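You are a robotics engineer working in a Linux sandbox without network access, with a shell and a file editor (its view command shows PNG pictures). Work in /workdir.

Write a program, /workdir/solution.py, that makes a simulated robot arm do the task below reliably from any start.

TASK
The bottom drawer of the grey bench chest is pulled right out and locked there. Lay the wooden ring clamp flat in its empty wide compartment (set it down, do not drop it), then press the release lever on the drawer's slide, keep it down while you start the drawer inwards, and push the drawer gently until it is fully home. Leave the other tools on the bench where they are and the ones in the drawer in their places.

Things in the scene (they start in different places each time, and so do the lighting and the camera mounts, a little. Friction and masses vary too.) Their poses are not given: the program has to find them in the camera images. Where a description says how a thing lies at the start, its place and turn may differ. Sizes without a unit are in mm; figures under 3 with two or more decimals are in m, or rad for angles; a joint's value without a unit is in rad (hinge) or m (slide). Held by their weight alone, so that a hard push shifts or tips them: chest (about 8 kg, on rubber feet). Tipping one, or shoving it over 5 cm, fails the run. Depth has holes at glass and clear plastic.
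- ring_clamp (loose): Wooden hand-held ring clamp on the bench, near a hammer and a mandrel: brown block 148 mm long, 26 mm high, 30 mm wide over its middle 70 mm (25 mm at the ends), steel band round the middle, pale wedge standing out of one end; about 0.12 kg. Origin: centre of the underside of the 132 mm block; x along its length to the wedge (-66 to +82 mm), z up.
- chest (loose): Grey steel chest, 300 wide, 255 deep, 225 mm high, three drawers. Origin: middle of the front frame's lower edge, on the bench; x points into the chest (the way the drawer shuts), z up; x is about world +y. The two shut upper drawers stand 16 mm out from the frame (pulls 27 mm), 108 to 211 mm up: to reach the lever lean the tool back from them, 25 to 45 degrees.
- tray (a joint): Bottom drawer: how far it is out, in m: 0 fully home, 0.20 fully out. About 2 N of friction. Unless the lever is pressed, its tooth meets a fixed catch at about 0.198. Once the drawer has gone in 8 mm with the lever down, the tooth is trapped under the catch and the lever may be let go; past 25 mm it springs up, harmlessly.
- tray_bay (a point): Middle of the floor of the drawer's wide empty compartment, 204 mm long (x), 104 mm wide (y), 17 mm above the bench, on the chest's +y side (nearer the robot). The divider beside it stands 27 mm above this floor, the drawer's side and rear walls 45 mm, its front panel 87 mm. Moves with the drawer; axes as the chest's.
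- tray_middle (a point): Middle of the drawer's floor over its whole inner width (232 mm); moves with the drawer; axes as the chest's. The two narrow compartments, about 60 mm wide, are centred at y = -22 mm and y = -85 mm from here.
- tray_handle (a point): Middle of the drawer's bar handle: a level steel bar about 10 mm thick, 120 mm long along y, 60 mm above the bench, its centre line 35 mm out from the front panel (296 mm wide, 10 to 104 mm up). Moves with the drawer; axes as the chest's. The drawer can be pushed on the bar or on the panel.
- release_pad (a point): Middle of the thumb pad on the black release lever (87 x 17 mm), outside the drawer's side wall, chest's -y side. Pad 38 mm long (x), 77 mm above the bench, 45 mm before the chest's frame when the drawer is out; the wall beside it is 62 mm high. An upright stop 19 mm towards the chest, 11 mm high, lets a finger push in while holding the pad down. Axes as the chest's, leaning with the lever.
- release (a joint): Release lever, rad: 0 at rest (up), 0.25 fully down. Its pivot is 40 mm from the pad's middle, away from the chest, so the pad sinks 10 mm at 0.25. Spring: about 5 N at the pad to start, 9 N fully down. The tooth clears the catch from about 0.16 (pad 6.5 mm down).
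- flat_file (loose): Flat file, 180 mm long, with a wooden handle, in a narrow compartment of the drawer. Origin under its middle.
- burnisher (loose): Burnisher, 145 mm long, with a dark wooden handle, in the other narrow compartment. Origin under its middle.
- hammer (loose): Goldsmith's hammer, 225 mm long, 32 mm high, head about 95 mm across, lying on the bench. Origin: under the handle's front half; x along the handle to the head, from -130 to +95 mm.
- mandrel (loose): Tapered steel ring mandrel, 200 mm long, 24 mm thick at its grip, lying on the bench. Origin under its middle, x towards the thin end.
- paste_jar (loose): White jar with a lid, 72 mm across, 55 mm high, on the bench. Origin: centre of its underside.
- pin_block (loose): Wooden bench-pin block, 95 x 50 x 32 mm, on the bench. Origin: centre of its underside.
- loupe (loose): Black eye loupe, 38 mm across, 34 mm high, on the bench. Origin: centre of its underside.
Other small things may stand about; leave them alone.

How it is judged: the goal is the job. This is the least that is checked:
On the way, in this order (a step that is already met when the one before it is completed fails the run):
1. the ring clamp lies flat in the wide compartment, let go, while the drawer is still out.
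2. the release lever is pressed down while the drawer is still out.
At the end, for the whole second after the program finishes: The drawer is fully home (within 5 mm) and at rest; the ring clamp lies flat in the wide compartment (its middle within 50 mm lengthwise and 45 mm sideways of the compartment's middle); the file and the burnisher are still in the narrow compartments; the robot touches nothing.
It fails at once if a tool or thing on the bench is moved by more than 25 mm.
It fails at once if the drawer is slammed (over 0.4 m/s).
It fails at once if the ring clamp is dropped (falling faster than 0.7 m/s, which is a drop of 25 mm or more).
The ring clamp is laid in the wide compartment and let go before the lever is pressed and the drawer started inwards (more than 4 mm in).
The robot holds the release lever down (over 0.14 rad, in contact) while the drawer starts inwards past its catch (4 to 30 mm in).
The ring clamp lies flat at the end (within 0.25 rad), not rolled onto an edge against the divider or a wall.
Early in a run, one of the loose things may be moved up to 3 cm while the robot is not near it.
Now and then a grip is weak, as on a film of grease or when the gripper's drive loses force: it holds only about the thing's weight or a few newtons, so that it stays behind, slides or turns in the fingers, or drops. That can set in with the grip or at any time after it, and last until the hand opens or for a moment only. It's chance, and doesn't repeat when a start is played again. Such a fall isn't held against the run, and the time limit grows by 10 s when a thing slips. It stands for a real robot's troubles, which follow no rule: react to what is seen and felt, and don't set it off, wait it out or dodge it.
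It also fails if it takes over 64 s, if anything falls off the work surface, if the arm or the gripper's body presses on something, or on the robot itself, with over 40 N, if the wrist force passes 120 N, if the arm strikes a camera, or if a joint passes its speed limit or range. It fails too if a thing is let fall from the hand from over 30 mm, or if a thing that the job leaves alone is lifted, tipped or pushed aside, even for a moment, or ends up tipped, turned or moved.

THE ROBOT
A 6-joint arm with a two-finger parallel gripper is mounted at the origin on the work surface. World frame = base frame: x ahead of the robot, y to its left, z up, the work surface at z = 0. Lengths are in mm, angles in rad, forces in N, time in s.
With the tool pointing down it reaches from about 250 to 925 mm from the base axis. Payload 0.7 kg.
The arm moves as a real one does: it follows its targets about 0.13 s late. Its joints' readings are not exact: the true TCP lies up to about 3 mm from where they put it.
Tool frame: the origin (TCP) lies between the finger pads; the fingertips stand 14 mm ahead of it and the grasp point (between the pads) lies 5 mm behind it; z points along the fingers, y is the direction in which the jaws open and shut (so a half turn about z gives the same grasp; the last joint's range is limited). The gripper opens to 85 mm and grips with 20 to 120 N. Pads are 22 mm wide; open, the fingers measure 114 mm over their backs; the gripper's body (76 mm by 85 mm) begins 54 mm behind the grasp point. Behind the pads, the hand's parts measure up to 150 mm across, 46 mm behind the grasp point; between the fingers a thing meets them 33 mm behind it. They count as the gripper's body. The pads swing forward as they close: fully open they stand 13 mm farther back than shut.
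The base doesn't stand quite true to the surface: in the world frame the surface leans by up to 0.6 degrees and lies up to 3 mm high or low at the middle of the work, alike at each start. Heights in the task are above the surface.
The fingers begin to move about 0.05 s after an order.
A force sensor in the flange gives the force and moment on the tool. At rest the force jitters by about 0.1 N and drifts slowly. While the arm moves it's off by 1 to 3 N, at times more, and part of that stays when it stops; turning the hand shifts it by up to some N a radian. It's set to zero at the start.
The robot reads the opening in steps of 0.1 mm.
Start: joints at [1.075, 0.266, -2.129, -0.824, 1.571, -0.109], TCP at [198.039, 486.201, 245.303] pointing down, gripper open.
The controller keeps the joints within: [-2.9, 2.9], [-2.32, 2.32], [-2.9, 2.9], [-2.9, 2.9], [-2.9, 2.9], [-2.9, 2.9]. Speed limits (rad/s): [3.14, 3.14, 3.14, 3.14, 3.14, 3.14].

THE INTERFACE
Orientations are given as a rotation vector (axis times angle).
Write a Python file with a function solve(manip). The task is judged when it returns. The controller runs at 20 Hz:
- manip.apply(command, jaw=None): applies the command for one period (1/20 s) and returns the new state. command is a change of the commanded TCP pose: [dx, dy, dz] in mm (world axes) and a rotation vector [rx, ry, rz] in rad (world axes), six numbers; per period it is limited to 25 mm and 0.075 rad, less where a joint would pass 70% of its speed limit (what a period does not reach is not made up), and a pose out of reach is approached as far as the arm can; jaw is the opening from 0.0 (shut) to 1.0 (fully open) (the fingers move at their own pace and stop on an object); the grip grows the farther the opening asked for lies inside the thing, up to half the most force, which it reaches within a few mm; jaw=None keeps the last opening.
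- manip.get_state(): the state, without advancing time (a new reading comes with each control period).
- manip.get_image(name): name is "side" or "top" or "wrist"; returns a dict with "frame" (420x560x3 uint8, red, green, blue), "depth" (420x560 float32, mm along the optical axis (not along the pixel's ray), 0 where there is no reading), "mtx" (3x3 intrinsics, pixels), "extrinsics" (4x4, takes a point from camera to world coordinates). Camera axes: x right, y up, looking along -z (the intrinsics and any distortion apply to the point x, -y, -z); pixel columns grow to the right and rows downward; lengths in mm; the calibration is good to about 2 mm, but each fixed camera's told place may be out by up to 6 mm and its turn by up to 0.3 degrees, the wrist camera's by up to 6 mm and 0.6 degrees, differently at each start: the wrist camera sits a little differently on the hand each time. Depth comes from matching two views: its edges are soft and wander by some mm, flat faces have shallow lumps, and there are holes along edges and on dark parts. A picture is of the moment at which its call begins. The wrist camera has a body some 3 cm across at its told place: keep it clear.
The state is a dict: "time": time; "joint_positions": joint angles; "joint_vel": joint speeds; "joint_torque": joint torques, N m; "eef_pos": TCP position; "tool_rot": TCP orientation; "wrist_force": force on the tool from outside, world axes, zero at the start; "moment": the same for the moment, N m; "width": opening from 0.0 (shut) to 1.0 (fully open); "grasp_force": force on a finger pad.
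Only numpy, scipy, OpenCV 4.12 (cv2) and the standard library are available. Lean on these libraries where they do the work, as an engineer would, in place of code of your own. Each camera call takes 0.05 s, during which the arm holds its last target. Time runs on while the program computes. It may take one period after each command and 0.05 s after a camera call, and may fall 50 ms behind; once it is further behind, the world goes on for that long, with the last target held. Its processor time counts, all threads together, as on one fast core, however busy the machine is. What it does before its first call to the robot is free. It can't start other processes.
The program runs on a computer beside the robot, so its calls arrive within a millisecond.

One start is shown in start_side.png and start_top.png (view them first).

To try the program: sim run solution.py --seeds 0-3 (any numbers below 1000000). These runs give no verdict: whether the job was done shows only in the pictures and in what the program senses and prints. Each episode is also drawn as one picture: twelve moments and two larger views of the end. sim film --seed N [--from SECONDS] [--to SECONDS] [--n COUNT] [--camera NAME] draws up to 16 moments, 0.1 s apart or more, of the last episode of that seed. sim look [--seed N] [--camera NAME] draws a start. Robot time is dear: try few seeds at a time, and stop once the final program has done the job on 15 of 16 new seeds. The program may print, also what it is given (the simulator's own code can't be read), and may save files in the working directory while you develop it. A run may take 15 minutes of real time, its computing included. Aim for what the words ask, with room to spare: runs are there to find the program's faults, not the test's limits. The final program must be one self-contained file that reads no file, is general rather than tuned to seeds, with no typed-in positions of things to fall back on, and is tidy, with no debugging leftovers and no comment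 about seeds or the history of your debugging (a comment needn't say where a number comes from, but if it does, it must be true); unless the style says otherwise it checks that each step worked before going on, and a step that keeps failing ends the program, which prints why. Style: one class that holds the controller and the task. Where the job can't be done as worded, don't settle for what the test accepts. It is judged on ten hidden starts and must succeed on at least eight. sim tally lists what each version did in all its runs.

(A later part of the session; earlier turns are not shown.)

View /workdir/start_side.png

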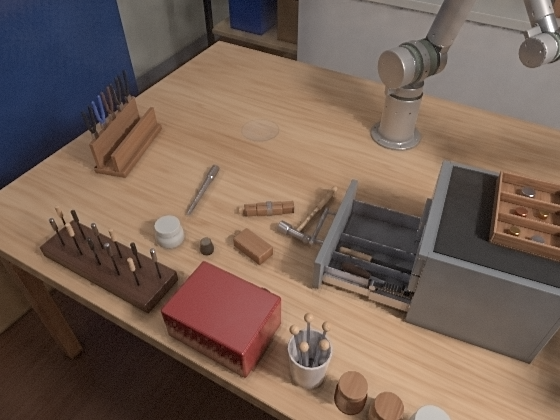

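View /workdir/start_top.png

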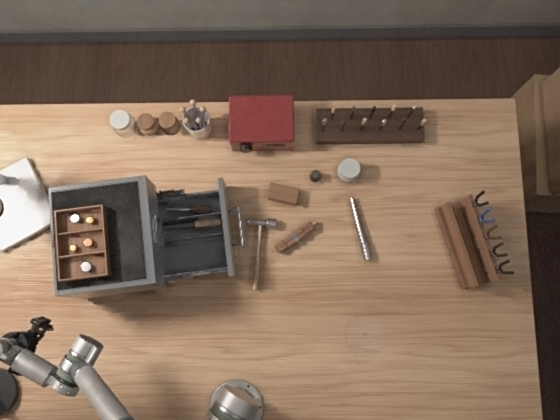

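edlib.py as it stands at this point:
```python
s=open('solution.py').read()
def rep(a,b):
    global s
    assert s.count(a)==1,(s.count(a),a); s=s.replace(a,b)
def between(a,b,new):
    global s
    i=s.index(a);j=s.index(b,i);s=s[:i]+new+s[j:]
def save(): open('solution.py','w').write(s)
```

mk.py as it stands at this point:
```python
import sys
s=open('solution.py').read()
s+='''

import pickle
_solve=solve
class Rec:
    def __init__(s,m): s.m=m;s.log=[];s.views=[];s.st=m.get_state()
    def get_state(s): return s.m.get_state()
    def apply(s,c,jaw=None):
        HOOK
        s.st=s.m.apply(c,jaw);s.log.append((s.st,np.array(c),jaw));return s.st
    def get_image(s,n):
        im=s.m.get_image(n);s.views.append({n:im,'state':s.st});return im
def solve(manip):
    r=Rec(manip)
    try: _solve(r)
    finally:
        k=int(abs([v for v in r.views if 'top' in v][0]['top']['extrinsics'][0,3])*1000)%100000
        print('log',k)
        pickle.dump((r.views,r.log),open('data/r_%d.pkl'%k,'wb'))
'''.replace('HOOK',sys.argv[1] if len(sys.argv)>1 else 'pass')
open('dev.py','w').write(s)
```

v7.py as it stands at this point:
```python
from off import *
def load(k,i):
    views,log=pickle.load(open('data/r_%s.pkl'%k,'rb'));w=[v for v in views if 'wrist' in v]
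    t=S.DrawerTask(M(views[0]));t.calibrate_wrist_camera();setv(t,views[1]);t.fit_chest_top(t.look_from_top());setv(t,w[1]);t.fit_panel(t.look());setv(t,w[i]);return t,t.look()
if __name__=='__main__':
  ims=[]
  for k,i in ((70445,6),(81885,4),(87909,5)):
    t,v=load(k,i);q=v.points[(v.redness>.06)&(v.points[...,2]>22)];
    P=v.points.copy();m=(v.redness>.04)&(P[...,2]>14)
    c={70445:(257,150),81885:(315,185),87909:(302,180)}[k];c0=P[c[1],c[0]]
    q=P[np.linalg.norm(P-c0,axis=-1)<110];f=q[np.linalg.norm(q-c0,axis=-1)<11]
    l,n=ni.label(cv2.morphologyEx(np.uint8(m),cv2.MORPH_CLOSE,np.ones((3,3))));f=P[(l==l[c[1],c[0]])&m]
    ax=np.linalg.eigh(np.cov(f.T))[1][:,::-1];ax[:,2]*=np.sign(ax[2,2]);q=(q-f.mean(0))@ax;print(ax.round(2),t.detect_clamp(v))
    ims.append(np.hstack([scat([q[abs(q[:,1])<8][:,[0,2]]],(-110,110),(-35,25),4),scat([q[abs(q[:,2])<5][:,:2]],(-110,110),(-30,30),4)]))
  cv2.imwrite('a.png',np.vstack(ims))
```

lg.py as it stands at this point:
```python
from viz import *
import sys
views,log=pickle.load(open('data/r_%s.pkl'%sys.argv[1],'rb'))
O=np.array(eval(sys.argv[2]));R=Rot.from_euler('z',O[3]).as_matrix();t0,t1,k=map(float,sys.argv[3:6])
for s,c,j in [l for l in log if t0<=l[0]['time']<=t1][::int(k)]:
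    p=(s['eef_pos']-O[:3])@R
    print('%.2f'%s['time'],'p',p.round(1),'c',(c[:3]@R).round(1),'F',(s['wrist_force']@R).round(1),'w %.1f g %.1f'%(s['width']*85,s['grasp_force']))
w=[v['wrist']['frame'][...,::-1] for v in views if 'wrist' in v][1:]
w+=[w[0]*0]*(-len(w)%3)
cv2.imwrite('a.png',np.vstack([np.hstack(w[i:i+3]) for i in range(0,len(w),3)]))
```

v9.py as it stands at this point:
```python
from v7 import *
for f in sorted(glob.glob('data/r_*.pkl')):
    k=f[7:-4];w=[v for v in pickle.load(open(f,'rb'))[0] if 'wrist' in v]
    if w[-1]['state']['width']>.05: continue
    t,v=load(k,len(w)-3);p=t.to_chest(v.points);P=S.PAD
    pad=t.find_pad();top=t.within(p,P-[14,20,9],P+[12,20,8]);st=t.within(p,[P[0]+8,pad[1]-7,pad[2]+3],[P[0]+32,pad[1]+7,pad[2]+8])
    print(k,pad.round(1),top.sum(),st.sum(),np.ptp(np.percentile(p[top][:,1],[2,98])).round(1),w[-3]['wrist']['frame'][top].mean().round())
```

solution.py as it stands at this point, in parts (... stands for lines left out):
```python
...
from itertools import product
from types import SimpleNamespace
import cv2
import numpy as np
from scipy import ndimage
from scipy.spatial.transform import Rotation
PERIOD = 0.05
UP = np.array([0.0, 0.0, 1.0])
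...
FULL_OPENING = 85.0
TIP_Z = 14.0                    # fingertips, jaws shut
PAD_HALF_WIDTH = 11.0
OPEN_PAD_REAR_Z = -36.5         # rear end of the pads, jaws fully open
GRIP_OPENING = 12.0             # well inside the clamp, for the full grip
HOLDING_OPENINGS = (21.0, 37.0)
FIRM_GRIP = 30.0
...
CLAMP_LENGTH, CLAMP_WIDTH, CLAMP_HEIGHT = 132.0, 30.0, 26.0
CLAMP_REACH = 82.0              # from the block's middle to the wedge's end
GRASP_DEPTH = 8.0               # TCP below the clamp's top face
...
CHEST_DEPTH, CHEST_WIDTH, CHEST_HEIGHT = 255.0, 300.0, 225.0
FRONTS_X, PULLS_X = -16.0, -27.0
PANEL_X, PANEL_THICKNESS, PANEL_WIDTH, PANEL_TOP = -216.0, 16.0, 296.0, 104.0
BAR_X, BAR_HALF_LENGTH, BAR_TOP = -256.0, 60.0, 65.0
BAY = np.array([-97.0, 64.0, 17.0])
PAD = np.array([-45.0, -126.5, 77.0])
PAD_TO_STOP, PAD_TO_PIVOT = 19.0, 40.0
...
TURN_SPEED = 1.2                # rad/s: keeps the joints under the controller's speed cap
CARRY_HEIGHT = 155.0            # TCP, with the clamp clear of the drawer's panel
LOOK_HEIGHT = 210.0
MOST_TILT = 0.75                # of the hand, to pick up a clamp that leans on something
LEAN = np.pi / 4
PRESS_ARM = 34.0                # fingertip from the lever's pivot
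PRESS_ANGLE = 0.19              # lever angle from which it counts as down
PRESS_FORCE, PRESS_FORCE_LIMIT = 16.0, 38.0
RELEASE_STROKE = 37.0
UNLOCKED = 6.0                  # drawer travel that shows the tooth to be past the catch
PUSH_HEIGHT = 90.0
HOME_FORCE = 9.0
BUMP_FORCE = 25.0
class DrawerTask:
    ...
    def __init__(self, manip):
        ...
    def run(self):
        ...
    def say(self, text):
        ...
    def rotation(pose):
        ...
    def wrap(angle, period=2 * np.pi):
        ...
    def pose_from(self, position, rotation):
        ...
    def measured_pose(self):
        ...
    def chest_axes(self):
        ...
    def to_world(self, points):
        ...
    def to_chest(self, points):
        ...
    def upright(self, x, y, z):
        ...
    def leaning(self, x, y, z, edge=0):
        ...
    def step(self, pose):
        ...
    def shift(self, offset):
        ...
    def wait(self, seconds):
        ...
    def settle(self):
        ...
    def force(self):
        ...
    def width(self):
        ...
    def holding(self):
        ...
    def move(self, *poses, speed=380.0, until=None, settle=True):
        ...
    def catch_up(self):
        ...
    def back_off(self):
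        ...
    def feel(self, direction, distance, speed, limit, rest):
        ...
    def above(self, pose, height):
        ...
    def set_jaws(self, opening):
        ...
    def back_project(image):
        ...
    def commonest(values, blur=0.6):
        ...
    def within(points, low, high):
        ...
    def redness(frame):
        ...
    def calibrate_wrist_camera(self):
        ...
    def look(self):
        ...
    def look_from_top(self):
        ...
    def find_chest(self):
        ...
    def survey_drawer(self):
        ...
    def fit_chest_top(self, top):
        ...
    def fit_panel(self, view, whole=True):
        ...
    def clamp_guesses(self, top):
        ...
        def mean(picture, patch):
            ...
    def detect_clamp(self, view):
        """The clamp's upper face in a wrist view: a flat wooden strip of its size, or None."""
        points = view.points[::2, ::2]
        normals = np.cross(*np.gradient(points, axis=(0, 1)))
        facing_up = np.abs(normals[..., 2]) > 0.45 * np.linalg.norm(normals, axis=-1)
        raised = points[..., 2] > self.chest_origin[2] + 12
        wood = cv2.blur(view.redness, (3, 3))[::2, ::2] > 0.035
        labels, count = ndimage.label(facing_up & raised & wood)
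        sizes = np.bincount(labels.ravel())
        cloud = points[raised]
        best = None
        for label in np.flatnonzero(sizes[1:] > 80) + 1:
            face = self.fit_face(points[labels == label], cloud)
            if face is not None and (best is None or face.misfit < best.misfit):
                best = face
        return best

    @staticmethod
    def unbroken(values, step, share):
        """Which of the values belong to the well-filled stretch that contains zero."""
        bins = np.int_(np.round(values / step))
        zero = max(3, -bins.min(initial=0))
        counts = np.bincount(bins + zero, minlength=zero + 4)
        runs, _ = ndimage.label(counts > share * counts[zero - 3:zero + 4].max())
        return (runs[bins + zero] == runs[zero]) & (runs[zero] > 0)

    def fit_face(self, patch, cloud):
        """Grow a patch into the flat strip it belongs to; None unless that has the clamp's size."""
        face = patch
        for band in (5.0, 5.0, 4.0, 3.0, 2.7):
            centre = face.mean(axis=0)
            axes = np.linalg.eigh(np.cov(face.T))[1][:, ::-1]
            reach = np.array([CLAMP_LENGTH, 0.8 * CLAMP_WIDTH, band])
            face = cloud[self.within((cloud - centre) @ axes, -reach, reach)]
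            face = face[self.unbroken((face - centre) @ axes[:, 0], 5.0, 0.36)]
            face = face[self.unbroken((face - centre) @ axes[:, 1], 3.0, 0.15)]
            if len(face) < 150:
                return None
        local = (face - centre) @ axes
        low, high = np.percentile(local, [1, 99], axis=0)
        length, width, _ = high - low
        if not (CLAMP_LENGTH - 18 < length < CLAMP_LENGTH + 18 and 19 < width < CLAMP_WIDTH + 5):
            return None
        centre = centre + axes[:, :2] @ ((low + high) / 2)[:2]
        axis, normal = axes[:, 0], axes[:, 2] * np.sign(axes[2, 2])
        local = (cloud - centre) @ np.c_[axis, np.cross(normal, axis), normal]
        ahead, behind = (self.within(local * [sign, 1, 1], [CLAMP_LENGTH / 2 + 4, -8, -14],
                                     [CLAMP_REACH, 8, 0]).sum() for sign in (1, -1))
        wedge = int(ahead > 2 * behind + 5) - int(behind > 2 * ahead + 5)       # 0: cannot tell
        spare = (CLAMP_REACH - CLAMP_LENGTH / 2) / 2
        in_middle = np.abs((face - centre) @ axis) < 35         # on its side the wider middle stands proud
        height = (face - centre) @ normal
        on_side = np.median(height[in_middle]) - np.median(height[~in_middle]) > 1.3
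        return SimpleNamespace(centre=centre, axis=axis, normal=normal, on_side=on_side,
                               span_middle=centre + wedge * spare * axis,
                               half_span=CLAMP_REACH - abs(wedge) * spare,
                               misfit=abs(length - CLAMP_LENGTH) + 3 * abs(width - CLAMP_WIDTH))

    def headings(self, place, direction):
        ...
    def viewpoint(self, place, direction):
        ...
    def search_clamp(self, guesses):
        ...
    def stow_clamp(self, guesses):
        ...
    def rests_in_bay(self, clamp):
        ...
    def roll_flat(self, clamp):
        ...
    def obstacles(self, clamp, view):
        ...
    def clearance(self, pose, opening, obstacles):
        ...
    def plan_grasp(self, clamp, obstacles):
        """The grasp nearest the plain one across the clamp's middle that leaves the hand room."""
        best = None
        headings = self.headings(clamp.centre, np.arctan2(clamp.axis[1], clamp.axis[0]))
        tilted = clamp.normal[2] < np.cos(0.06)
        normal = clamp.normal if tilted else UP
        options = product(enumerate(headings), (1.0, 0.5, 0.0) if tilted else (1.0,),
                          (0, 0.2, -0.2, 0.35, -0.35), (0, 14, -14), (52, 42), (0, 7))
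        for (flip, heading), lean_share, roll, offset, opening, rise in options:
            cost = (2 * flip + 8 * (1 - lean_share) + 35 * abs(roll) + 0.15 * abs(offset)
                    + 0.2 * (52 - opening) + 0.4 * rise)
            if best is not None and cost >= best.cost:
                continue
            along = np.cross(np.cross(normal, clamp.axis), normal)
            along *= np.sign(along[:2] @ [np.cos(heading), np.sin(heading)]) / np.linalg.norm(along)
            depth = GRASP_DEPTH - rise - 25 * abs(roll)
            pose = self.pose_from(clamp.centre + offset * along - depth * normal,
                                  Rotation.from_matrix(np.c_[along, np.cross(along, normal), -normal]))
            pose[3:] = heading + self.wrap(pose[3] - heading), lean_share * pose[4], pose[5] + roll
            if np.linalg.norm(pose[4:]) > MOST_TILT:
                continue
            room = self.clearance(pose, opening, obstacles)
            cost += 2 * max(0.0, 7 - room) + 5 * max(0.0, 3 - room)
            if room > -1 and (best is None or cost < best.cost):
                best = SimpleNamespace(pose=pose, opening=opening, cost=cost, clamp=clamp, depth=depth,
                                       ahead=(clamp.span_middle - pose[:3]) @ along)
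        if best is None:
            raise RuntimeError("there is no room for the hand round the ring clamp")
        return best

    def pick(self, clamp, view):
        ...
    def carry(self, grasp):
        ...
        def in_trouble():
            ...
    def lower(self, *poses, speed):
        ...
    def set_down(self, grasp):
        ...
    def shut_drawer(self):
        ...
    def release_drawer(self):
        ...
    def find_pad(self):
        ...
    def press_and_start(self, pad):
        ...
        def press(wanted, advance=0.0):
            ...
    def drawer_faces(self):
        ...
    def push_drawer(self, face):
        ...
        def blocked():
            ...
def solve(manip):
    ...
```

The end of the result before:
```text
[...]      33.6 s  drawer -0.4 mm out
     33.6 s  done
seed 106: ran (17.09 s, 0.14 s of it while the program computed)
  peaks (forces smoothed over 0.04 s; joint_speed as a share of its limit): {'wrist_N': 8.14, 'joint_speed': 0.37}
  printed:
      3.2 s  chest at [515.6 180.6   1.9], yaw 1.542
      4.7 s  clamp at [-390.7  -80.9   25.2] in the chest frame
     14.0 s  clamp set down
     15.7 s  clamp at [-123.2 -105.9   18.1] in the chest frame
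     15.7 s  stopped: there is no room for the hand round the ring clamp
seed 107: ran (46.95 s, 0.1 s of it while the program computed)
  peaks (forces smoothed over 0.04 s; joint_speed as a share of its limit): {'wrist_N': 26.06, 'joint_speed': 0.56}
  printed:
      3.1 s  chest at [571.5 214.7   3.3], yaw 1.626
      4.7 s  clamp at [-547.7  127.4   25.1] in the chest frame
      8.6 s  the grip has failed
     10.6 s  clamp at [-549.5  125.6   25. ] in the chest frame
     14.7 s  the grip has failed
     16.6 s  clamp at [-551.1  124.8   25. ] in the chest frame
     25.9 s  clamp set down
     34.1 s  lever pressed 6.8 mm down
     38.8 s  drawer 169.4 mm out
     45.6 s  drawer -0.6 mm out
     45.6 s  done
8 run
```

```bash
cd /workdir; python3 - <<'E'
from edlib import *
between("        raised = points[..., 2] >","        return best\n\n    @staticmethod\n    def unbroken",'''        raised = points[..., 2] > self.chest_origin[2] + 12
        wood = cv2.blur(view.redness, (3, 3))[::2, ::2] > 0.035
        labels, _ = ndimage.label(facing_up & raised & wood)
        cloud, cloud_wood = points[raised], wood[raised]
        faces = [self.fit_face(points[labels == label], cloud, cloud_wood)
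                 for label in np.flatnonzero(np.bincount(labels.ravel())[1:] > 80) + 1]
        return min(filter(None, faces), key=lambda face: face.misfit, default=None)
''')
rep("default=None)\n        return best\n","default=None)\n")
between("    def fit_face","        local = (face - centre) @ axes\n",'''    def fit_face(self, patch, cloud, cloud_wood):
        """Grow a patch into the flat strip it belongs to; None unless that is wooden, stands
        higher than the drawer's floor and has the clamp's size."""
        face = patch
        for band in (5.0, 5.0, 4.0, 3.0, 2.7):
            centre = face.mean(axis=0)
            axes = np.linalg.eigh(np.cov(face.T))[1][:, ::-1]
            local = (cloud - centre) @ axes
            reach = np.array([CLAMP_LENGTH, 0.8 * CLAMP_WIDTH, band])
            members = np.flatnonzero(self.within(local, -reach, reach))
            members = members[self.unbroken(local[members, 0], 5.0, 0.36)]
            members = members[self.unbroken(local[members, 1], 3.0, 0.15)]
            if len(members) < 150:
                return None
            face = cloud[members]
        wood_share = cloud_wood[members].mean()
        if wood_share < 0.5 or centre[2] - self.chest_origin[2] < BAY[2] + 3.5:
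            return None
''')
rep("misfit=abs(length - CLAMP_LENGTH) + 3 * abs(width - CLAMP_WIDTH))","misfit=abs(length - CLAMP_LENGTH) + abs(width - CLAMP_WIDTH) - 40 * wood_share)")
save()
E
python3 mk.py; sim run dev.py --seeds 106-107 | grep -v drawn
cat > v10.py <<'E'
from v7 import *
import types
src=open('solution.py').read().replace("        wood_share = cloud_wood[members].mean()\n","        wood_share = cloud_wood[members].mean(); self.ws=getattr(self,'ws',[])+[(round(float(wood_share),2),np.ptp(np.percentile((face-centre)@axes,[1,99],axis=0),axis=0)[:2].round().tolist(),round(centre[2]-self.chest_origin[2]))]\n")
exec(src,S.__dict__)
for f in sorted(glob.glob('data/r_*.pkl')):
    k=f[7:-4];n=len([v for v in pickle.load(open(f,'rb'))[0] if 'wrist' in v])
    for i in range(2,n):
        t,v=load(k,i)
        if t.state['width']<.4: continue
        c=t.detect_clamp(v);print(k,i,None if c is None else (t.to_chest(c.centre).round().tolist(),bool(c.on_side)),[w for w in getattr(t,'ws',[]) if 100<w[1][0]<165 and 13<w[1][1]<42])
E
python3 v10.py
```

```text
seed 106: ran (40.59 s, 0.09 s of it while the program computed)
  peaks (forces smoothed over 0.04 s; joint_speed as a share of its limit): {'wrist_N': 26.21, 'joint_speed': 0.56}
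  printed:
      3.2 s  chest at [514.9 180.5   1.9], yaw 1.542
      4.7 s  clamp at [-390.6  -81.4   25.2] in the chest frame
      8.6 s  the grip has failed
     10.5 s  clamp at [-390.9  -82.4   25. ] in the chest frame
     19.7 s  clamp set down
     27.7 s  lever pressed 6.5 mm down
     32.3 s  drawer 168.6 mm out
     39.2 s  drawer -0.3 mm out
     39.2 s  done
    log 77840
seed 107: ran (34.88 s, 0.17 s of it while the program computed)
  peaks (forces smoothed over 0.04 s; joint_speed as a share of its limit): {'wrist_N': 25.91, 'joint_speed': 0.56}
  printed:
      3.2 s  chest at [571.4 214.8   3.4], yaw 1.627
      4.7 s  clamp at [-549.   128.1   25.1] in the chest frame
     14.0 s  clamp set down
     22.1 s  lever pressed 6.8 mm down
     26.7 s  drawer 169.3 mm out
     33.5 s  drawer -0.6 mm out
     33.5 s  done
    log 73884
2 run
1595 2 ([-367.0, 71.0, 26.0], False) [(0.89, [129.0, 26.0], 26), (0.89, [129.0, 26.0], 26)]
1595 3 ([-367.0, 72.0, 25.0], False) [(0.89, [129.0, 26.0], 25), (0.89, [129.0, 26.0], 25)]
1595 5 ([-98.0, 64.0, 42.0], False) [(0.89, [126.0, 25.0], 42), (0.89, [127.0, 25.0], 42)]
2264 2 ([-364.0, -14.0, 26.0], False) [(0.9, [125.0, 25.0], 26), (0.9, [125.0, 25.0], 26)]
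2264 3 ([-365.0, -14.0, 25.0], False) [(0.9, [126.0, 25.0], 25)]
2264 5 ([-117.0, 62.0, 42.0], False) [(0.9, [125.0, 26.0], 42), (0.9, [125.0, 26.0], 42)]
4745 2 ([-362.0, 59.0, 26.0], False) [(0.89, [128.0, 26.0], 26), (0.89, [128.0, 26.0], 26)]
4745 3 ([-362.0, 59.0, 25.0], False) [(0.89, [128.0, 26.0], 25), (0.89, [128.0, 26.0], 25)]
4745 5 ([-98.0, 63.0, 42.0], False) [(0.88, [124.0, 26.0], 42), (0.88, [125.0, 26.0], 42)]
70445 2 ([-428.0, 11.0, 25.0], False) [(0.9, [125.0, 25.0], 25), (0.9, [125.0, 25.0], 25)]
70445 3 ([-427.0, 10.0, 25.0], False) [(0.9, [128.0, 26.0], 25), (0.9, [126.0, 25.0], 25)]
70445 5 ([-102.0, 62.0, 42.0], False) [(0.9, [126.0, 27.0], 42), (0.9, [126.0, 27.0], 42)]
73884 2 ([-549.0, 128.0, 25.0], False) [(0.89, [125.0, 26.0], 25), (0.89, [125.0, 26.0], 25)]
73884 3 ([-549.0, 129.0, 24.0], False) [(0.89, [125.0, 26.0], 24), (0.89, [122.0, 26.0], 24)]
73884 5 ([-100.0, 63.0, 41.0], False) [(0.89, [125.0, 26.0], 41), (0.89, [125.0, 26.0], 41)]
77840 2 ([-391.0, -81.0, 25.0], False) [(0.9, [125.0, 26.0], 25), (0.9, [125.0, 26.0], 25)]
77840 3 ([-390.0, -80.0, 25.0], False) [(0.9, [125.0, 26.0], 25), (0.9, [125.0, 26.0], 25)]
77840 4 ([-391.0, -82.0, 25.0], False) [(0.9, [125.0, 25.0], 25), (0.9, [126.0, 25.0], 25)]
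77840 5 ([-391.0, -81.0, 25.0], False) [(0.9, [126.0, 26.0], 25), (0.9, [126.0, 26.0], 25)]
77840 7 ([-100.0, 63.0, 42.0], False) [(0.9, [127.0, 26.0], 41), (0.24, [135.0, 28.0], 18), (0.9, [125.0, 26.0], 42)]
81393 2 ([-440.0, -108.0, 25.0], False) [(0.88, [124.0, 25.0], 25), (0.88, [124.0, 25.0], 25)]
81393 3 ([-441.0, -107.0, 24.0], False) [(0.88, [124.0, 26.0], 24), (0.88, [124.0, 26.0], 24)]
81393 5 ([-97.0, 62.0, 42.0], False) [(0.88, [126.0, 26.0], 42), (0.88, [126.0, 26.0], 42)]
81885 2 ([-448.0, 22.0, 25.0], False) [(0.89, [126.0, 26.0], 25), (0.89, [126.0, 26.0], 25)]
81885 3 ([-449.0, 22.0, 25.0], False) [(0.9, [124.0, 26.0], 25), (0.9, [127.0, 26.0], 25)]
81885 5 ([-99.0, 62.0, 42.0], False) [(0.89, [127.0, 26.0], 42), (0.89, [127.0, 26.0], 42)]
87002 2 ([-511.0, -71.0, 25.0], False) [(0.89, [126.0, 26.0], 25), (0.89, [126.0, 26.0], 25)]
87002 3 ([-512.0, -71.0, 25.0], False) [(0.89, [126.0, 26.0], 25), (0.89, [126.0, 26.0], 25)]
87002 5 ([-98.0, 62.0, 42.0], False) [(0.89, [127.0, 25.0], 42), (0.89, [127.0, 25.0], 42)]
87909 2 ([-393.0, 11.0, 26.0], False) [(0.89, [126.0, 25.0], 26), (0.89, [126.0, 25.0], 26)]
87909 3 ([-393.0, 11.0, 25.0], False) [(0.9, [128.0, 26.0], 25), (0.9, [128.0, 26.0], 25)]
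87909 4 None []
87909 5 ([-379.0, 47.0, 37.0], True) [(0.88, [126.0, 24.0], 37), (0.88, [128.0, 24.0], 37)]
87909 6 ([-380.0, 49.0, 37.0], True) [(0.89, [129.0, 23.0], 36), (0.89, [129.0, 23.0], 36)]
87909 8 ([-100.0, 62.0, 45.0], True) [(0.88, [129.0, 24.0], 45), (0.88, [129.0, 24.0], 45)]
87909 9 ([-99.0, 73.0, 46.0], True) [(0.89, [127.0, 22.0], 46), (0.89, [127.0, 22.0], 46)]
87909 10 ([-100.0, 61.0, 42.0], False) [(0.98, [126.0, 26.0], 42)]
92446 2 ([-509.0, 73.0, 25.0], False) [(0.9, [128.0, 25.0], 25)]
92446 3 ([-510.0, 74.0, 25.0], False) [(0.9, [125.0, 26.0], 25)]
92446 5 ([-99.0, 62.0, 41.0], False) [(0.89, [126.0, 25.0], 41), (0.89, [125.0, 25.0], 42)]
94916 2 ([-333.0, -80.0, 26.0], False) [(0.9, [125.0, 26.0], 26), (0.9, [125.0, 26.0], 26)]
94916 3 ([-334.0, -80.0, 25.0], False) [(0.89, [126.0, 25.0], 25), (0.89, [126.0, 25.0], 25)]
94916 4 ([-119.0, 54.0, 42.0], False) [(0.88, [125.0, 26.0], 42), (0.88, [125.0, 26.0], 42)]
96076 2 ([-320.0, 101.0, 26.0], False) [(0.9, [125.0, 26.0], 26), (0.9, [125.0, 26.0], 26)]
96076 3 ([-320.0, 102.0, 25.0], False) [(0.9, [123.0, 26.0], 25)]
96076 5 ([-98.0, 62.0, 42.0], False) [(0.89, [125.0, 25.0], 42), (0.89, [125.0, 25.0], 42)]
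97339 2 ([-513.0, -3.0, 25.0], False) [(0.89, [125.0, 25.0], 25), (0.89, [125.0, 25.0], 25)]
97339 3 ([-512.0, -2.0, 25.0], False) [(0.89, [128.0, 26.0], 25), (0.89, [128.0, 26.0], 25)]
97339 4 ([-525.0, -7.0, 25.0], False) [(0.89, [125.0, 26.0], 25), (0.9, [125.0, 25.0], 25)]
97339 5 ([-525.0, -6.0, 25.0], False) [(0.89, [122.0, 26.0], 25), (0.89, [122.0, 26.0], 25)]
97339 7 ([-98.0, 63.0, 42.0], False) [(0.89, [128.0, 25.0], 42), (0.89, [128.0, 25.0], 42)]
```

```bash
cd /workdir; python3 lg.py 77840 "[514.9,180.5,1.9,1.542]" 7.0 8.7 1
```

```text
7.04 p [-389.5  -78.2   19.4] c [ 0.   0.  -0.6] F [-3.8  1.1  0.5] w 52.0 g 0.0
7.09 p [-389.4  -78.    17.5] c [ 0.   0.  -0.1] F [-3.7  1.2  0.2] w 52.0 g 0.0
7.14 p [-389.4  -77.9   16.5] c [0. 0. 0.] F [-3.8  2.   0.6] w 52.0 g 0.0
7.19 p [-389.5  -78.3   16.5] c [0. 0. 0.] F [-3.8  1.8  0.4] w 52.0 g 0.0
7.24 p [-389.8  -78.8   16.8] c [0. 0. 0.] F [-3.4  1.7  0.8] w 52.0 g 0.0
7.29 p [-389.9  -79.2   17. ] c [0. 0. 0.] F [-3.5  1.6  0.8] w 52.0 g 0.0
7.34 p [-390.   -79.5   17.1] c [0. 0. 0.] F [-3.4  1.6  0.4] w 52.0 g 0.0
7.39 p [-390.1  -79.6   17.2] c [0. 0. 0.] F [-2.8  1.3  0.1] w 46.1 g 0.0
7.44 p [-390.2  -79.7   17.3] c [0. 0. 0.] F [-3.   1.4  0.1] w 38.8 g 0.0
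7.49 p [-390.1  -79.8   17.3] c [0. 0. 0.] F [-1.3  3.5  3.9] w 31.3 g 2.2
7.54 p [-390.3  -80.2   17.6] c [0. 0. 0.] F [-3.   1.8 -1.4] w 28.6 g 62.7
7.59 p [-390.3  -80.2   17.6] c [0. 0. 0.] F [-3.3  1.1 -0.5] w 28.6 g 62.6
7.64 p [-390.4  -80.2   17.6] c [0. 0. 0.] F [-3.5  1.4 -0.7] w 28.6 g 62.6
7.69 p [-390.3  -80.2   17.6] c [0.  0.  0.1] F [-3.4  1.2 -0.9] w 28.6 g 62.6
7.74 p [-390.3  -80.2   17.6] c [0.  0.  0.6] F [-3.5  0.9 -1. ] w 28.6 g 62.6
7.79 p [-390.3  -80.2   17.6] c [0.  0.  1.5] F [-3.5  1.  -1.4] w 29.3 g 26.6
7.84 p [-390.4  -80.2   17.6] c [0. 0. 0.] F [-3.5  0.4  0.5] w 29.7 g 5.6
7.89 p [-390.2  -80.    17.4] c [0. 0. 0.] F [-3.2  0.7  0.9] w 29.8 g 4.8
7.94 p [-390.1  -79.7   17.2] c [0. 0. 0.] F [-3.3  0.8  0.6] w 29.8 g 4.5
7.99 p [-390.1  -79.6   17.2] c [0. 0. 0.] F [-3.8  1.  -0.4] w 29.8 g 4.4
8.04 p [-390.1  -79.6   17.5] c [0. 0. 0.] F [-3.5  1.  -0. ] w 29.8 g 4.3
8.09 p [-390.1  -79.7   17.9] c [0. 0. 0.] F [-3.5  1.2 -0.4] w 29.8 g 4.2
8.14 p [-390.1  -79.8   18.4] c [ 0.   0.  -0.1] F [-3.2  0.7 -0.1] w 29.8 g 4.2
8.19 p [-390.2  -80.    18.8] c [ 0.   0.  -0.3] F [-3.3  0.9  0.1] w 29.8 g 4.1
8.24 p [-390.3  -80.    19. ] c [ 0.   0.  -0.5] F [-3.  1.  0.] w 29.8 g 4.1
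8.29 p [-390.2  -80.    19. ] c [ 0.   0.  -0.6] F [-3.5  0.7 -0. ] w 29.8 g 4.1
8.34 p [-390.2  -80.    19. ] c [ 0.   0.  -0.5] F [-3.2  0.7  0.4] w 29.8 g 4.1
8.39 p [-390.2  -80.    19. ] c [ 0.   0.  -0.3] F [-3.1  1.   0.3] w 29.8 g 4.1
8.44 p [-390.2  -80.    19. ] c [ 0.   0.  -0.1] F [-3.3  0.7  0.3] w 29.8 g 4.1
8.49 p [-390.2  -80.    19. ] c [0. 0. 0.] F [-3.4  0.9 -0.1] w 29.8 g 4.1
8.54 p [-390.3  -80.2   19.2] c [0. 0. 0.] F [-3.2  1.1 -0.7] w 29.8 g 4.1
8.59 p [-390.4  -80.3   19.3] c [0. 0. 0.] F [-3.9  1.1 -0.3] w 29.8 g 4.0
8.64 p [-390.5  -80.4   19.4] c [0. 0. 0.] F [-3.6  1.2 -0.5] w 29.8 g 4.0
8.69 p [-390.5  -80.6   19.5] c [0. 0. 0.] F [-3.6  1.4  0.1] w 35.6 g 0.0
```

```bash
cd /workdir; sim run solution.py --seeds 200-207 > f1.txt; grep -v "chest at" f1.txt | cut -c1-150
```

```text
seed 200: ran (40.43 s, 0.08 s of it while the program computed)
  peaks (forces smoothed over 0.04 s; joint_speed as a share of its limit): {'wrist_N': 27.34, 'joint_speed': 0.56}
  printed:
      4.4 s  clamp at [-369.1   40.8   25.5] in the chest frame
      8.7 s  the grip has failed
     10.7 s  clamp at [-369.4   39.2   25.6] in the chest frame
     19.4 s  clamp set down
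     27.5 s  lever pressed 6.9 mm down
     32.2 s  drawer 167.2 mm out
     39.1 s  drawer -0.3 mm out
     39.1 s  done
seed 201: ran (34.09 s, 0.09 s of it while the program computed)
  peaks (forces smoothed over 0.04 s; joint_speed as a share of its limit): {'wrist_N': 25.68, 'joint_speed': 0.56}
  printed:
      4.5 s  clamp at [-440.3  115.6   25.5] in the chest frame
     13.2 s  clamp set down
     21.2 s  lever pressed 6.7 mm down
     25.7 s  drawer 170.9 mm out
     32.7 s  drawer -0.1 mm out
     32.7 s  done
seed 202: ran (35.43 s, 0.08 s of it while the program computed)
  peaks (forces smoothed over 0.04 s; joint_speed as a share of its limit): {'wrist_N': 23.88, 'joint_speed': 0.56}
  printed:
      5.2 s  clamp at [-608.1  182.9   25. ] in the chest frame
     14.6 s  clamp set down
     22.6 s  lever pressed 6.7 mm down
     27.3 s  drawer 170.0 mm out
     34.1 s  drawer -0.1 mm out
     34.1 s  done
seed 203: ran (34.11 s, 0.11 s of it while the program computed)
  peaks (forces smoothed over 0.04 s; joint_speed as a share of its limit): {'wrist_N': 30.94, 'joint_speed': 0.53}
  printed:
      4.5 s  clamp at [-321.8 -131.7   25.6] in the chest frame
     13.3 s  clamp set down
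     21.3 s  lever pressed 6.6 mm down
     25.9 s  drawer 168.4 mm out
     32.8 s  drawer -0.7 mm out
     32.8 s  done
seed 204: ran (35.5 s, 0.05 s of it while the program computed)
  peaks (forces smoothed over 0.04 s; joint_speed as a share of its limit): {'wrist_N': 26.53, 'joint_speed': 0.54}
  printed:
      5.1 s  clamp at [-609.7 -182.8   24.5] in the chest frame
     14.8 s  clamp set down
     22.8 s  lever pressed 6.9 mm down
     27.4 s  drawer 168.9 mm out
     34.1 s  drawer -0.0 mm out
     34.1 s  done
seed 205: ran (35.48 s, 0.08 s of it while the program computed)
  peaks (forces smoothed over 0.04 s; joint_speed as a share of its limit): {'wrist_N': 24.25, 'joint_speed': 0.56}
  printed:
      5.1 s  clamp at [-623.8   27.6   25. ] in the chest frame
     14.6 s  clamp set down
     22.7 s  lever pressed 6.8 mm down
     27.3 s  drawer 169.4 mm out
     34.1 s  drawer 0.0 mm out
     34.1 s  done
seed 206: ran (36.0 s, 0.1 s of it while the program computed)
  peaks (forces smoothed over 0.04 s; joint_speed as a share of its limit): {'wrist_N': 24.54, 'joint_speed': 0.56}
  printed:
      5.2 s  clamp at [-689.3   24.    24.6] in the chest frame
     15.0 s  clamp set down
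     23.1 s  lever pressed 6.8 mm down
     27.8 s  drawer 169.0 mm out
     34.6 s  drawer -0.1 mm out
     34.6 s  done
seed 207: ran (35.42 s, 0.12 s of it while the program computed)
  peaks (forces smoothed over 0.04 s; joint_speed as a share of its limit): {'wrist_N': 24.43, 'joint_speed': 0.56}
  printed:
      5.1 s  clamp at [-621.6  -19.1   24.8] in the chest frame
     14.6 s  clamp set down
     22.7 s  lever pressed 6.6 mm down
     27.2 s  drawer 169.2 mm out
     34.1 s  drawer -0.4 mm out
     34.1 s  done
seed 200 drawn, picture: /workdir/pics/film_55_200.png
seed 201 drawn, picture: /workdir/pics/film_55_201.png
seed 202 drawn, picture: /workdir/pics/film_55_202.png
seed 203 drawn, picture: /workdir/pics/film_55_203.png
seed 204 drawn, picture: /workdir/pics/film_55_204.png
seed 205 drawn, picture: /workdir/pics/film_55_205.png
seed 206 drawn, picture: /workdir/pics/film_55_206.png
seed 207 drawn, picture: /workdir/pics/film_55_207.png
8 run
```

```bash
cd /workdir; sim run solution.py --seeds 208-215 > f2.txt; grep -v "chest at" f2.txt | cut -c1-150; sim tally | tail -4
python3 - <<'E'
import cv2,glob,numpy as np
I=[cv2.imread(sorted(glob.glob('pics/film_*_%d.png'%s))[-1]) for s in range(200,216)]
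T=[cv2.resize(np.hstack([cv2.resize(i[0:225,0:300],(400,300)),cv2.resize(i[450:675,900:1200],(400,300)),cv2.resize(i[675:,0:600],(400,300))]),None,fx=.75,fy=.75,interpolation=cv2.INTER_AREA) for i in I]
cv2.imwrite('a.png',np.vstack([np.hstack(T[k:k+2]) for k in range(0,16,2)]))
E
```

View /workdir/a.png

```text
seed 208: ran (40.14 s, 0.14 s of it while the program computed)
  peaks (forces smoothed over 0.04 s; joint_speed as a share of its limit): {'wrist_N': 27.9, 'joint_speed': 0.56}
  printed:
      4.6 s  clamp at [-366.   136.5   26.2] in the chest frame
      8.7 s  the grip has failed
     10.6 s  clamp at [-366.7  134.7   25.9] in the chest frame
     19.2 s  clamp set down
     27.3 s  lever pressed 6.9 mm down
     31.8 s  drawer 169.2 mm out
     38.8 s  drawer -0.4 mm out
     38.8 s  done
seed 209: ran (35.28 s, 0.13 s of it while the program computed)
  peaks (forces smoothed over 0.04 s; joint_speed as a share of its limit): {'wrist_N': 28.95, 'joint_speed': 0.55}
  printed:
      5.0 s  clamp at [-528.6  -87.4   24.8] in the chest frame
     14.4 s  clamp set down
     22.5 s  lever pressed 6.7 mm down
     27.1 s  drawer 168.1 mm out
     33.9 s  drawer -0.5 mm out
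     33.9 s  done
seed 210: ran (35.98 s, 0.12 s of it while the program computed)
  peaks (forces smoothed over 0.04 s; joint_speed as a share of its limit): {'wrist_N': 22.91, 'joint_speed': 0.55}
  printed:
      5.3 s  clamp at [-689.9  142.2   24.4] in the chest frame
     15.1 s  clamp set down
     23.1 s  lever pressed 6.5 mm down
     27.7 s  drawer 168.6 mm out
     34.6 s  drawer -0.7 mm out
     34.6 s  done
seed 211: ran (48.43 s, 0.12 s of it while the program computed)
  peaks (forces smoothed over 0.04 s; joint_speed as a share of its limit): {'wrist_N': 24.11, 'joint_speed': 0.57}
  printed:
      4.6 s  clamp at [-438.9  -24.    25.2] in the chest frame
     10.7 s  the grip has failed
     12.7 s  clamp at [-438.4  -22.9   25.1] in the chest frame
     16.7 s  the grip has failed
     18.7 s  clamp at [-437.9  -25.2   25.1] in the chest frame
     27.7 s  clamp set down
     35.6 s  lever pressed 7.0 mm down
     40.2 s  drawer 169.7 mm out
     47.1 s  drawer -0.1 mm out
     47.1 s  done
seed 212: ran (34.62 s, 0.07 s of it while the program computed)
  peaks (forces smoothed over 0.04 s; joint_speed as a share of its limit): {'wrist_N': 24.76, 'joint_speed': 0.56}
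  printed:
      4.8 s  clamp at [-558.5   -9.6   25.2] in the chest frame
     13.9 s  clamp set down
     21.9 s  lever pressed 6.9 mm down
     26.6 s  drawer 168.5 mm out
     33.3 s  drawer 0.4 mm out
     33.3 s  done
seed 213: ran (35.62 s, 0.07 s of it while the program computed)
  peaks (forces smoothed over 0.04 s; joint_speed as a share of its limit): {'wrist_N': 23.75, 'joint_speed': 0.56}
  printed:
      5.1 s  clamp at [-631.5   82.9   24.8] in the chest frame
     14.7 s  clamp set down
     22.8 s  lever pressed 6.9 mm down
     27.4 s  drawer 168.7 mm out
     34.3 s  drawer -0.5 mm out
     34.3 s  done
seed 214: ran (34.07 s, 0.07 s of it while the program computed)
  peaks (forces smoothed over 0.04 s; joint_speed as a share of its limit): {'wrist_N': 26.03, 'joint_speed': 0.56}
  printed:
      4.5 s  clamp at [-369.3   40.    25.7] in the chest frame
     13.3 s  clamp set down
     21.2 s  lever pressed 7.1 mm down
     25.9 s  drawer 171.5 mm out
     32.7 s  drawer 0.3 mm out
     32.7 s  done
seed 215: ran (34.81 s, 0.06 s of it while the program computed)
  peaks (forces smoothed over 0.04 s; joint_speed as a share of its limit): {'wrist_N': 26.62, 'joint_speed': 0.59}
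  printed:
      5.0 s  clamp at [-567.3  139.    25.3] in the chest frame
     14.2 s  clamp set down
     22.1 s  lever pressed 6.6 mm down
     26.7 s  drawer 170.5 mm out
     33.5 s  drawer 0.3 mm out
     33.5 s  done
seed 208 drawn, picture: /workdir/pics/film_63_208.png
seed 209 drawn, picture: /workdir/pics/film_63_209.png
seed 210 drawn, picture: /workdir/pics/film_63_210.png
seed 211 drawn, picture: /workdir/pics/film_63_211.png
seed 212 drawn, picture: /workdir/pics/film_63_212.png
seed 213 drawn, picture: /workdir/pics/film_63_213.png
seed 214 drawn, picture: /workdir/pics/film_63_214.png
seed 215 drawn, picture: /workdir/pics/film_63_215.png
8 run
version 12, dev.py: 2 runs, on seeds 1-2; peak wrist force 15 N, highest fall 0 mm, largest shift of a thing to be left alone 0 mm
version 13, solution.py: 8 runs, on seeds 100-107; peak wrist force 29 N, highest fall 0 mm, largest shift of a thing to be left alone 0 mm
version 14, dev.py: 2 runs, on seeds 106-107; peak wrist force 26 N, highest fall 0 mm, largest shift of a thing to be left alone 0 mm
version 15, solution.py as it stands: 16 runs, on seeds 200-215; peak wrist force 31 N, highest fall 0 mm, largest shift of a thing to be left alone 0 mm
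```

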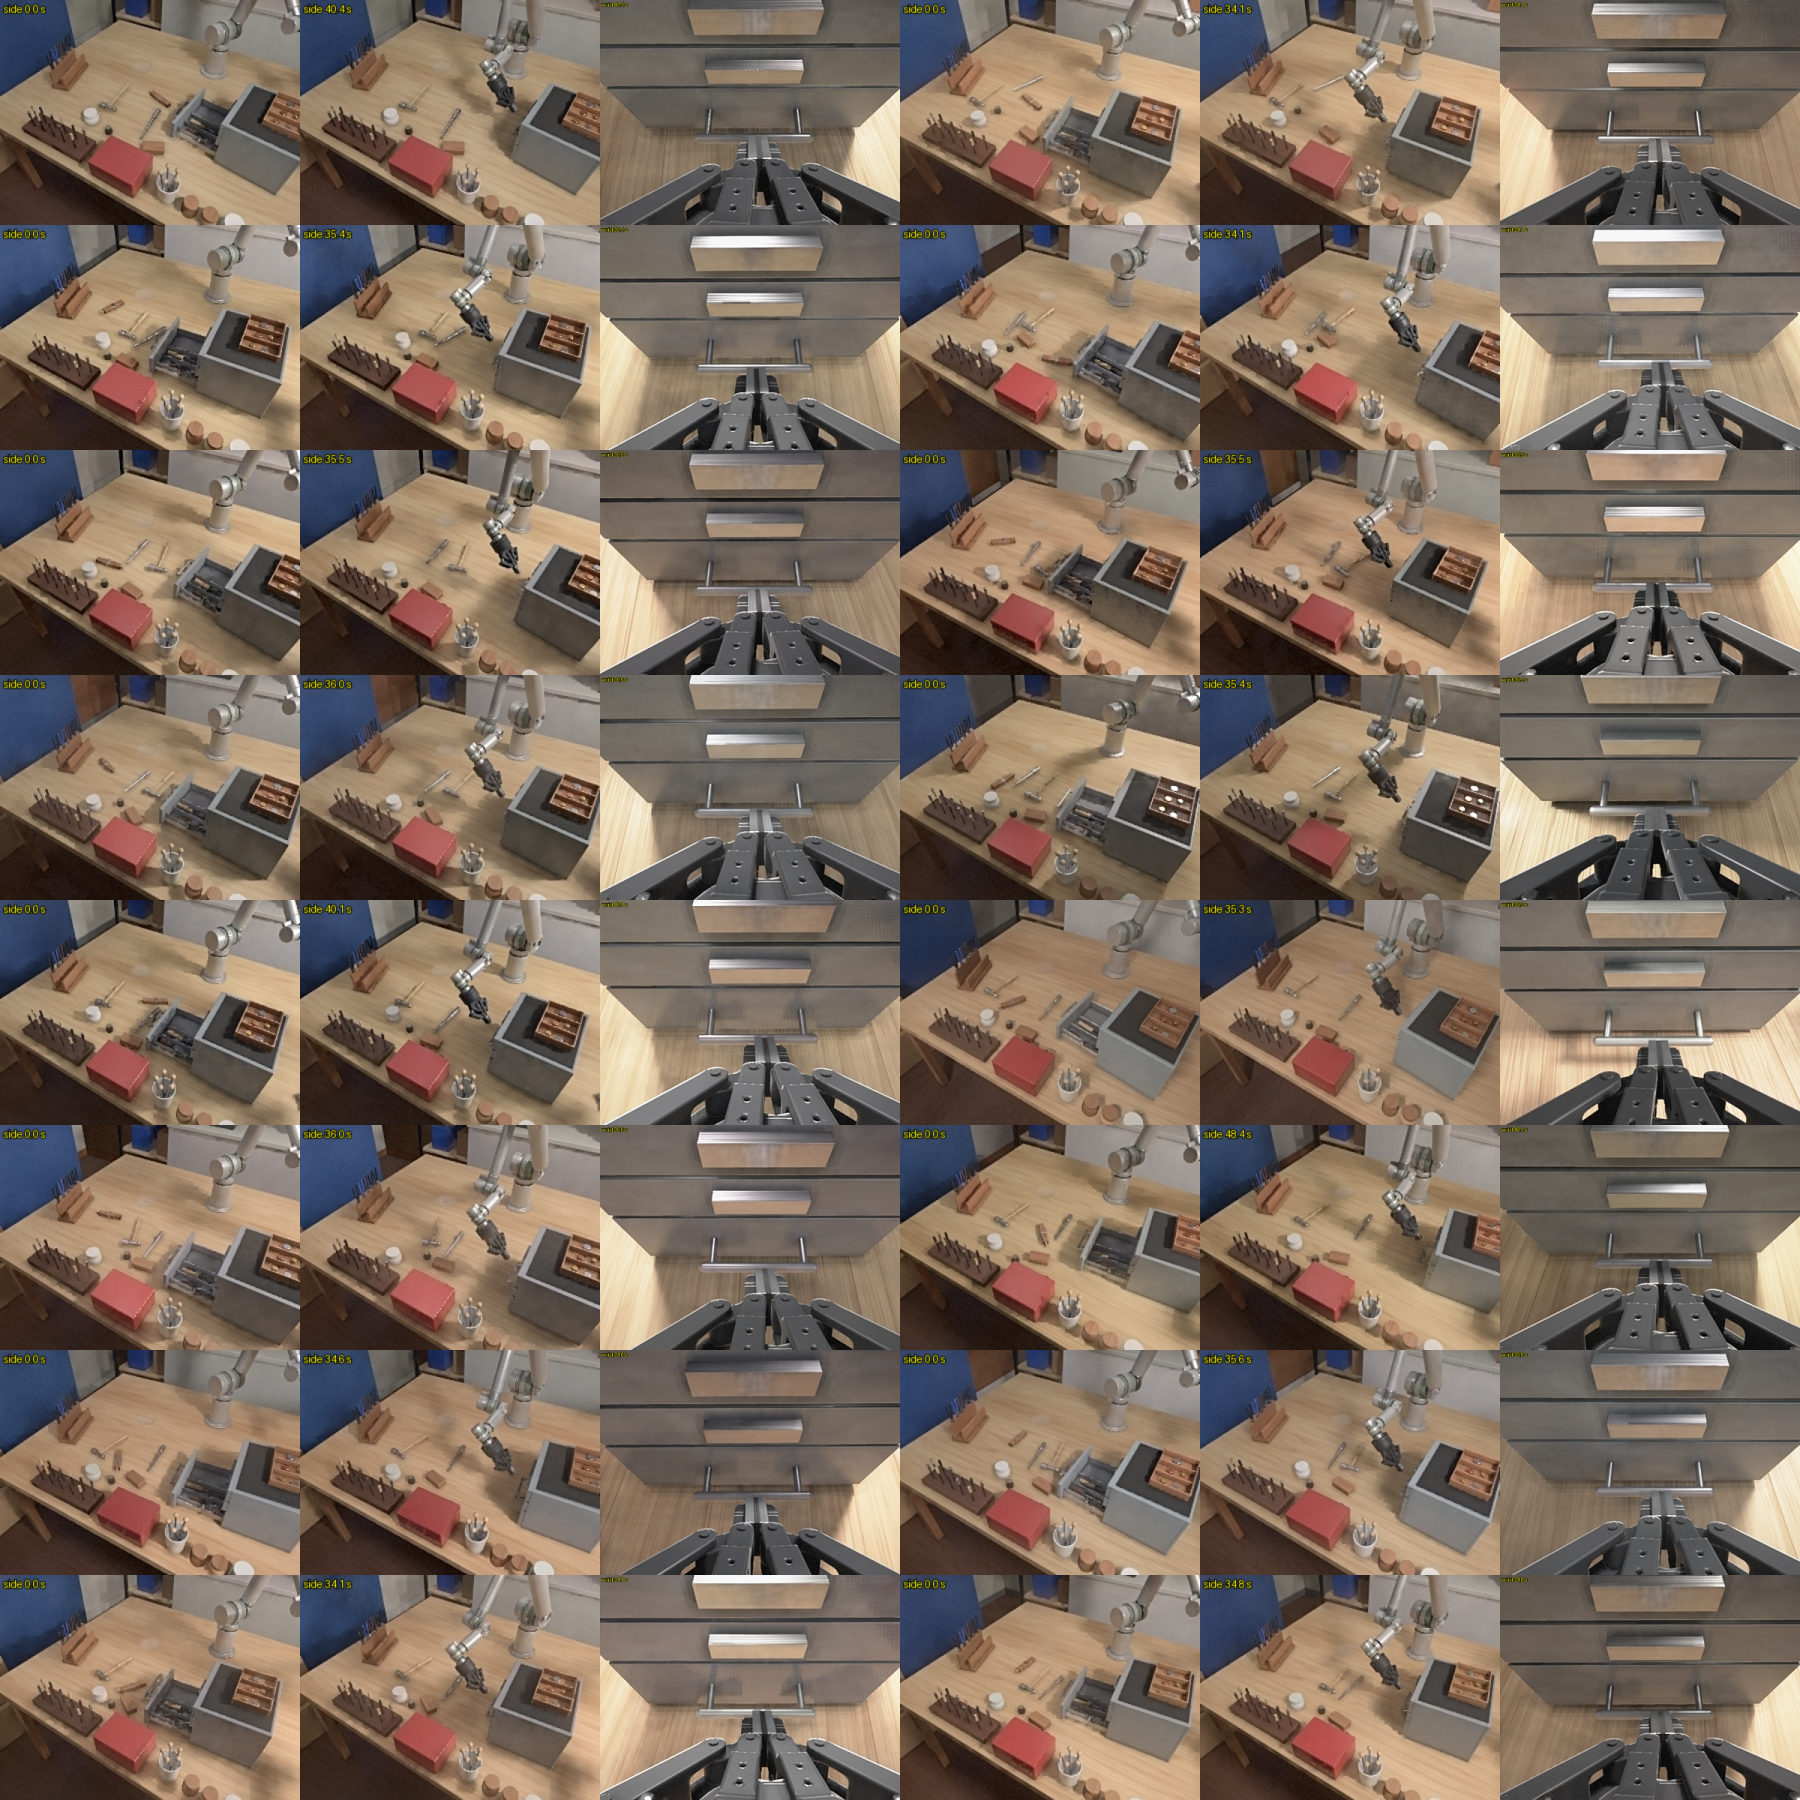

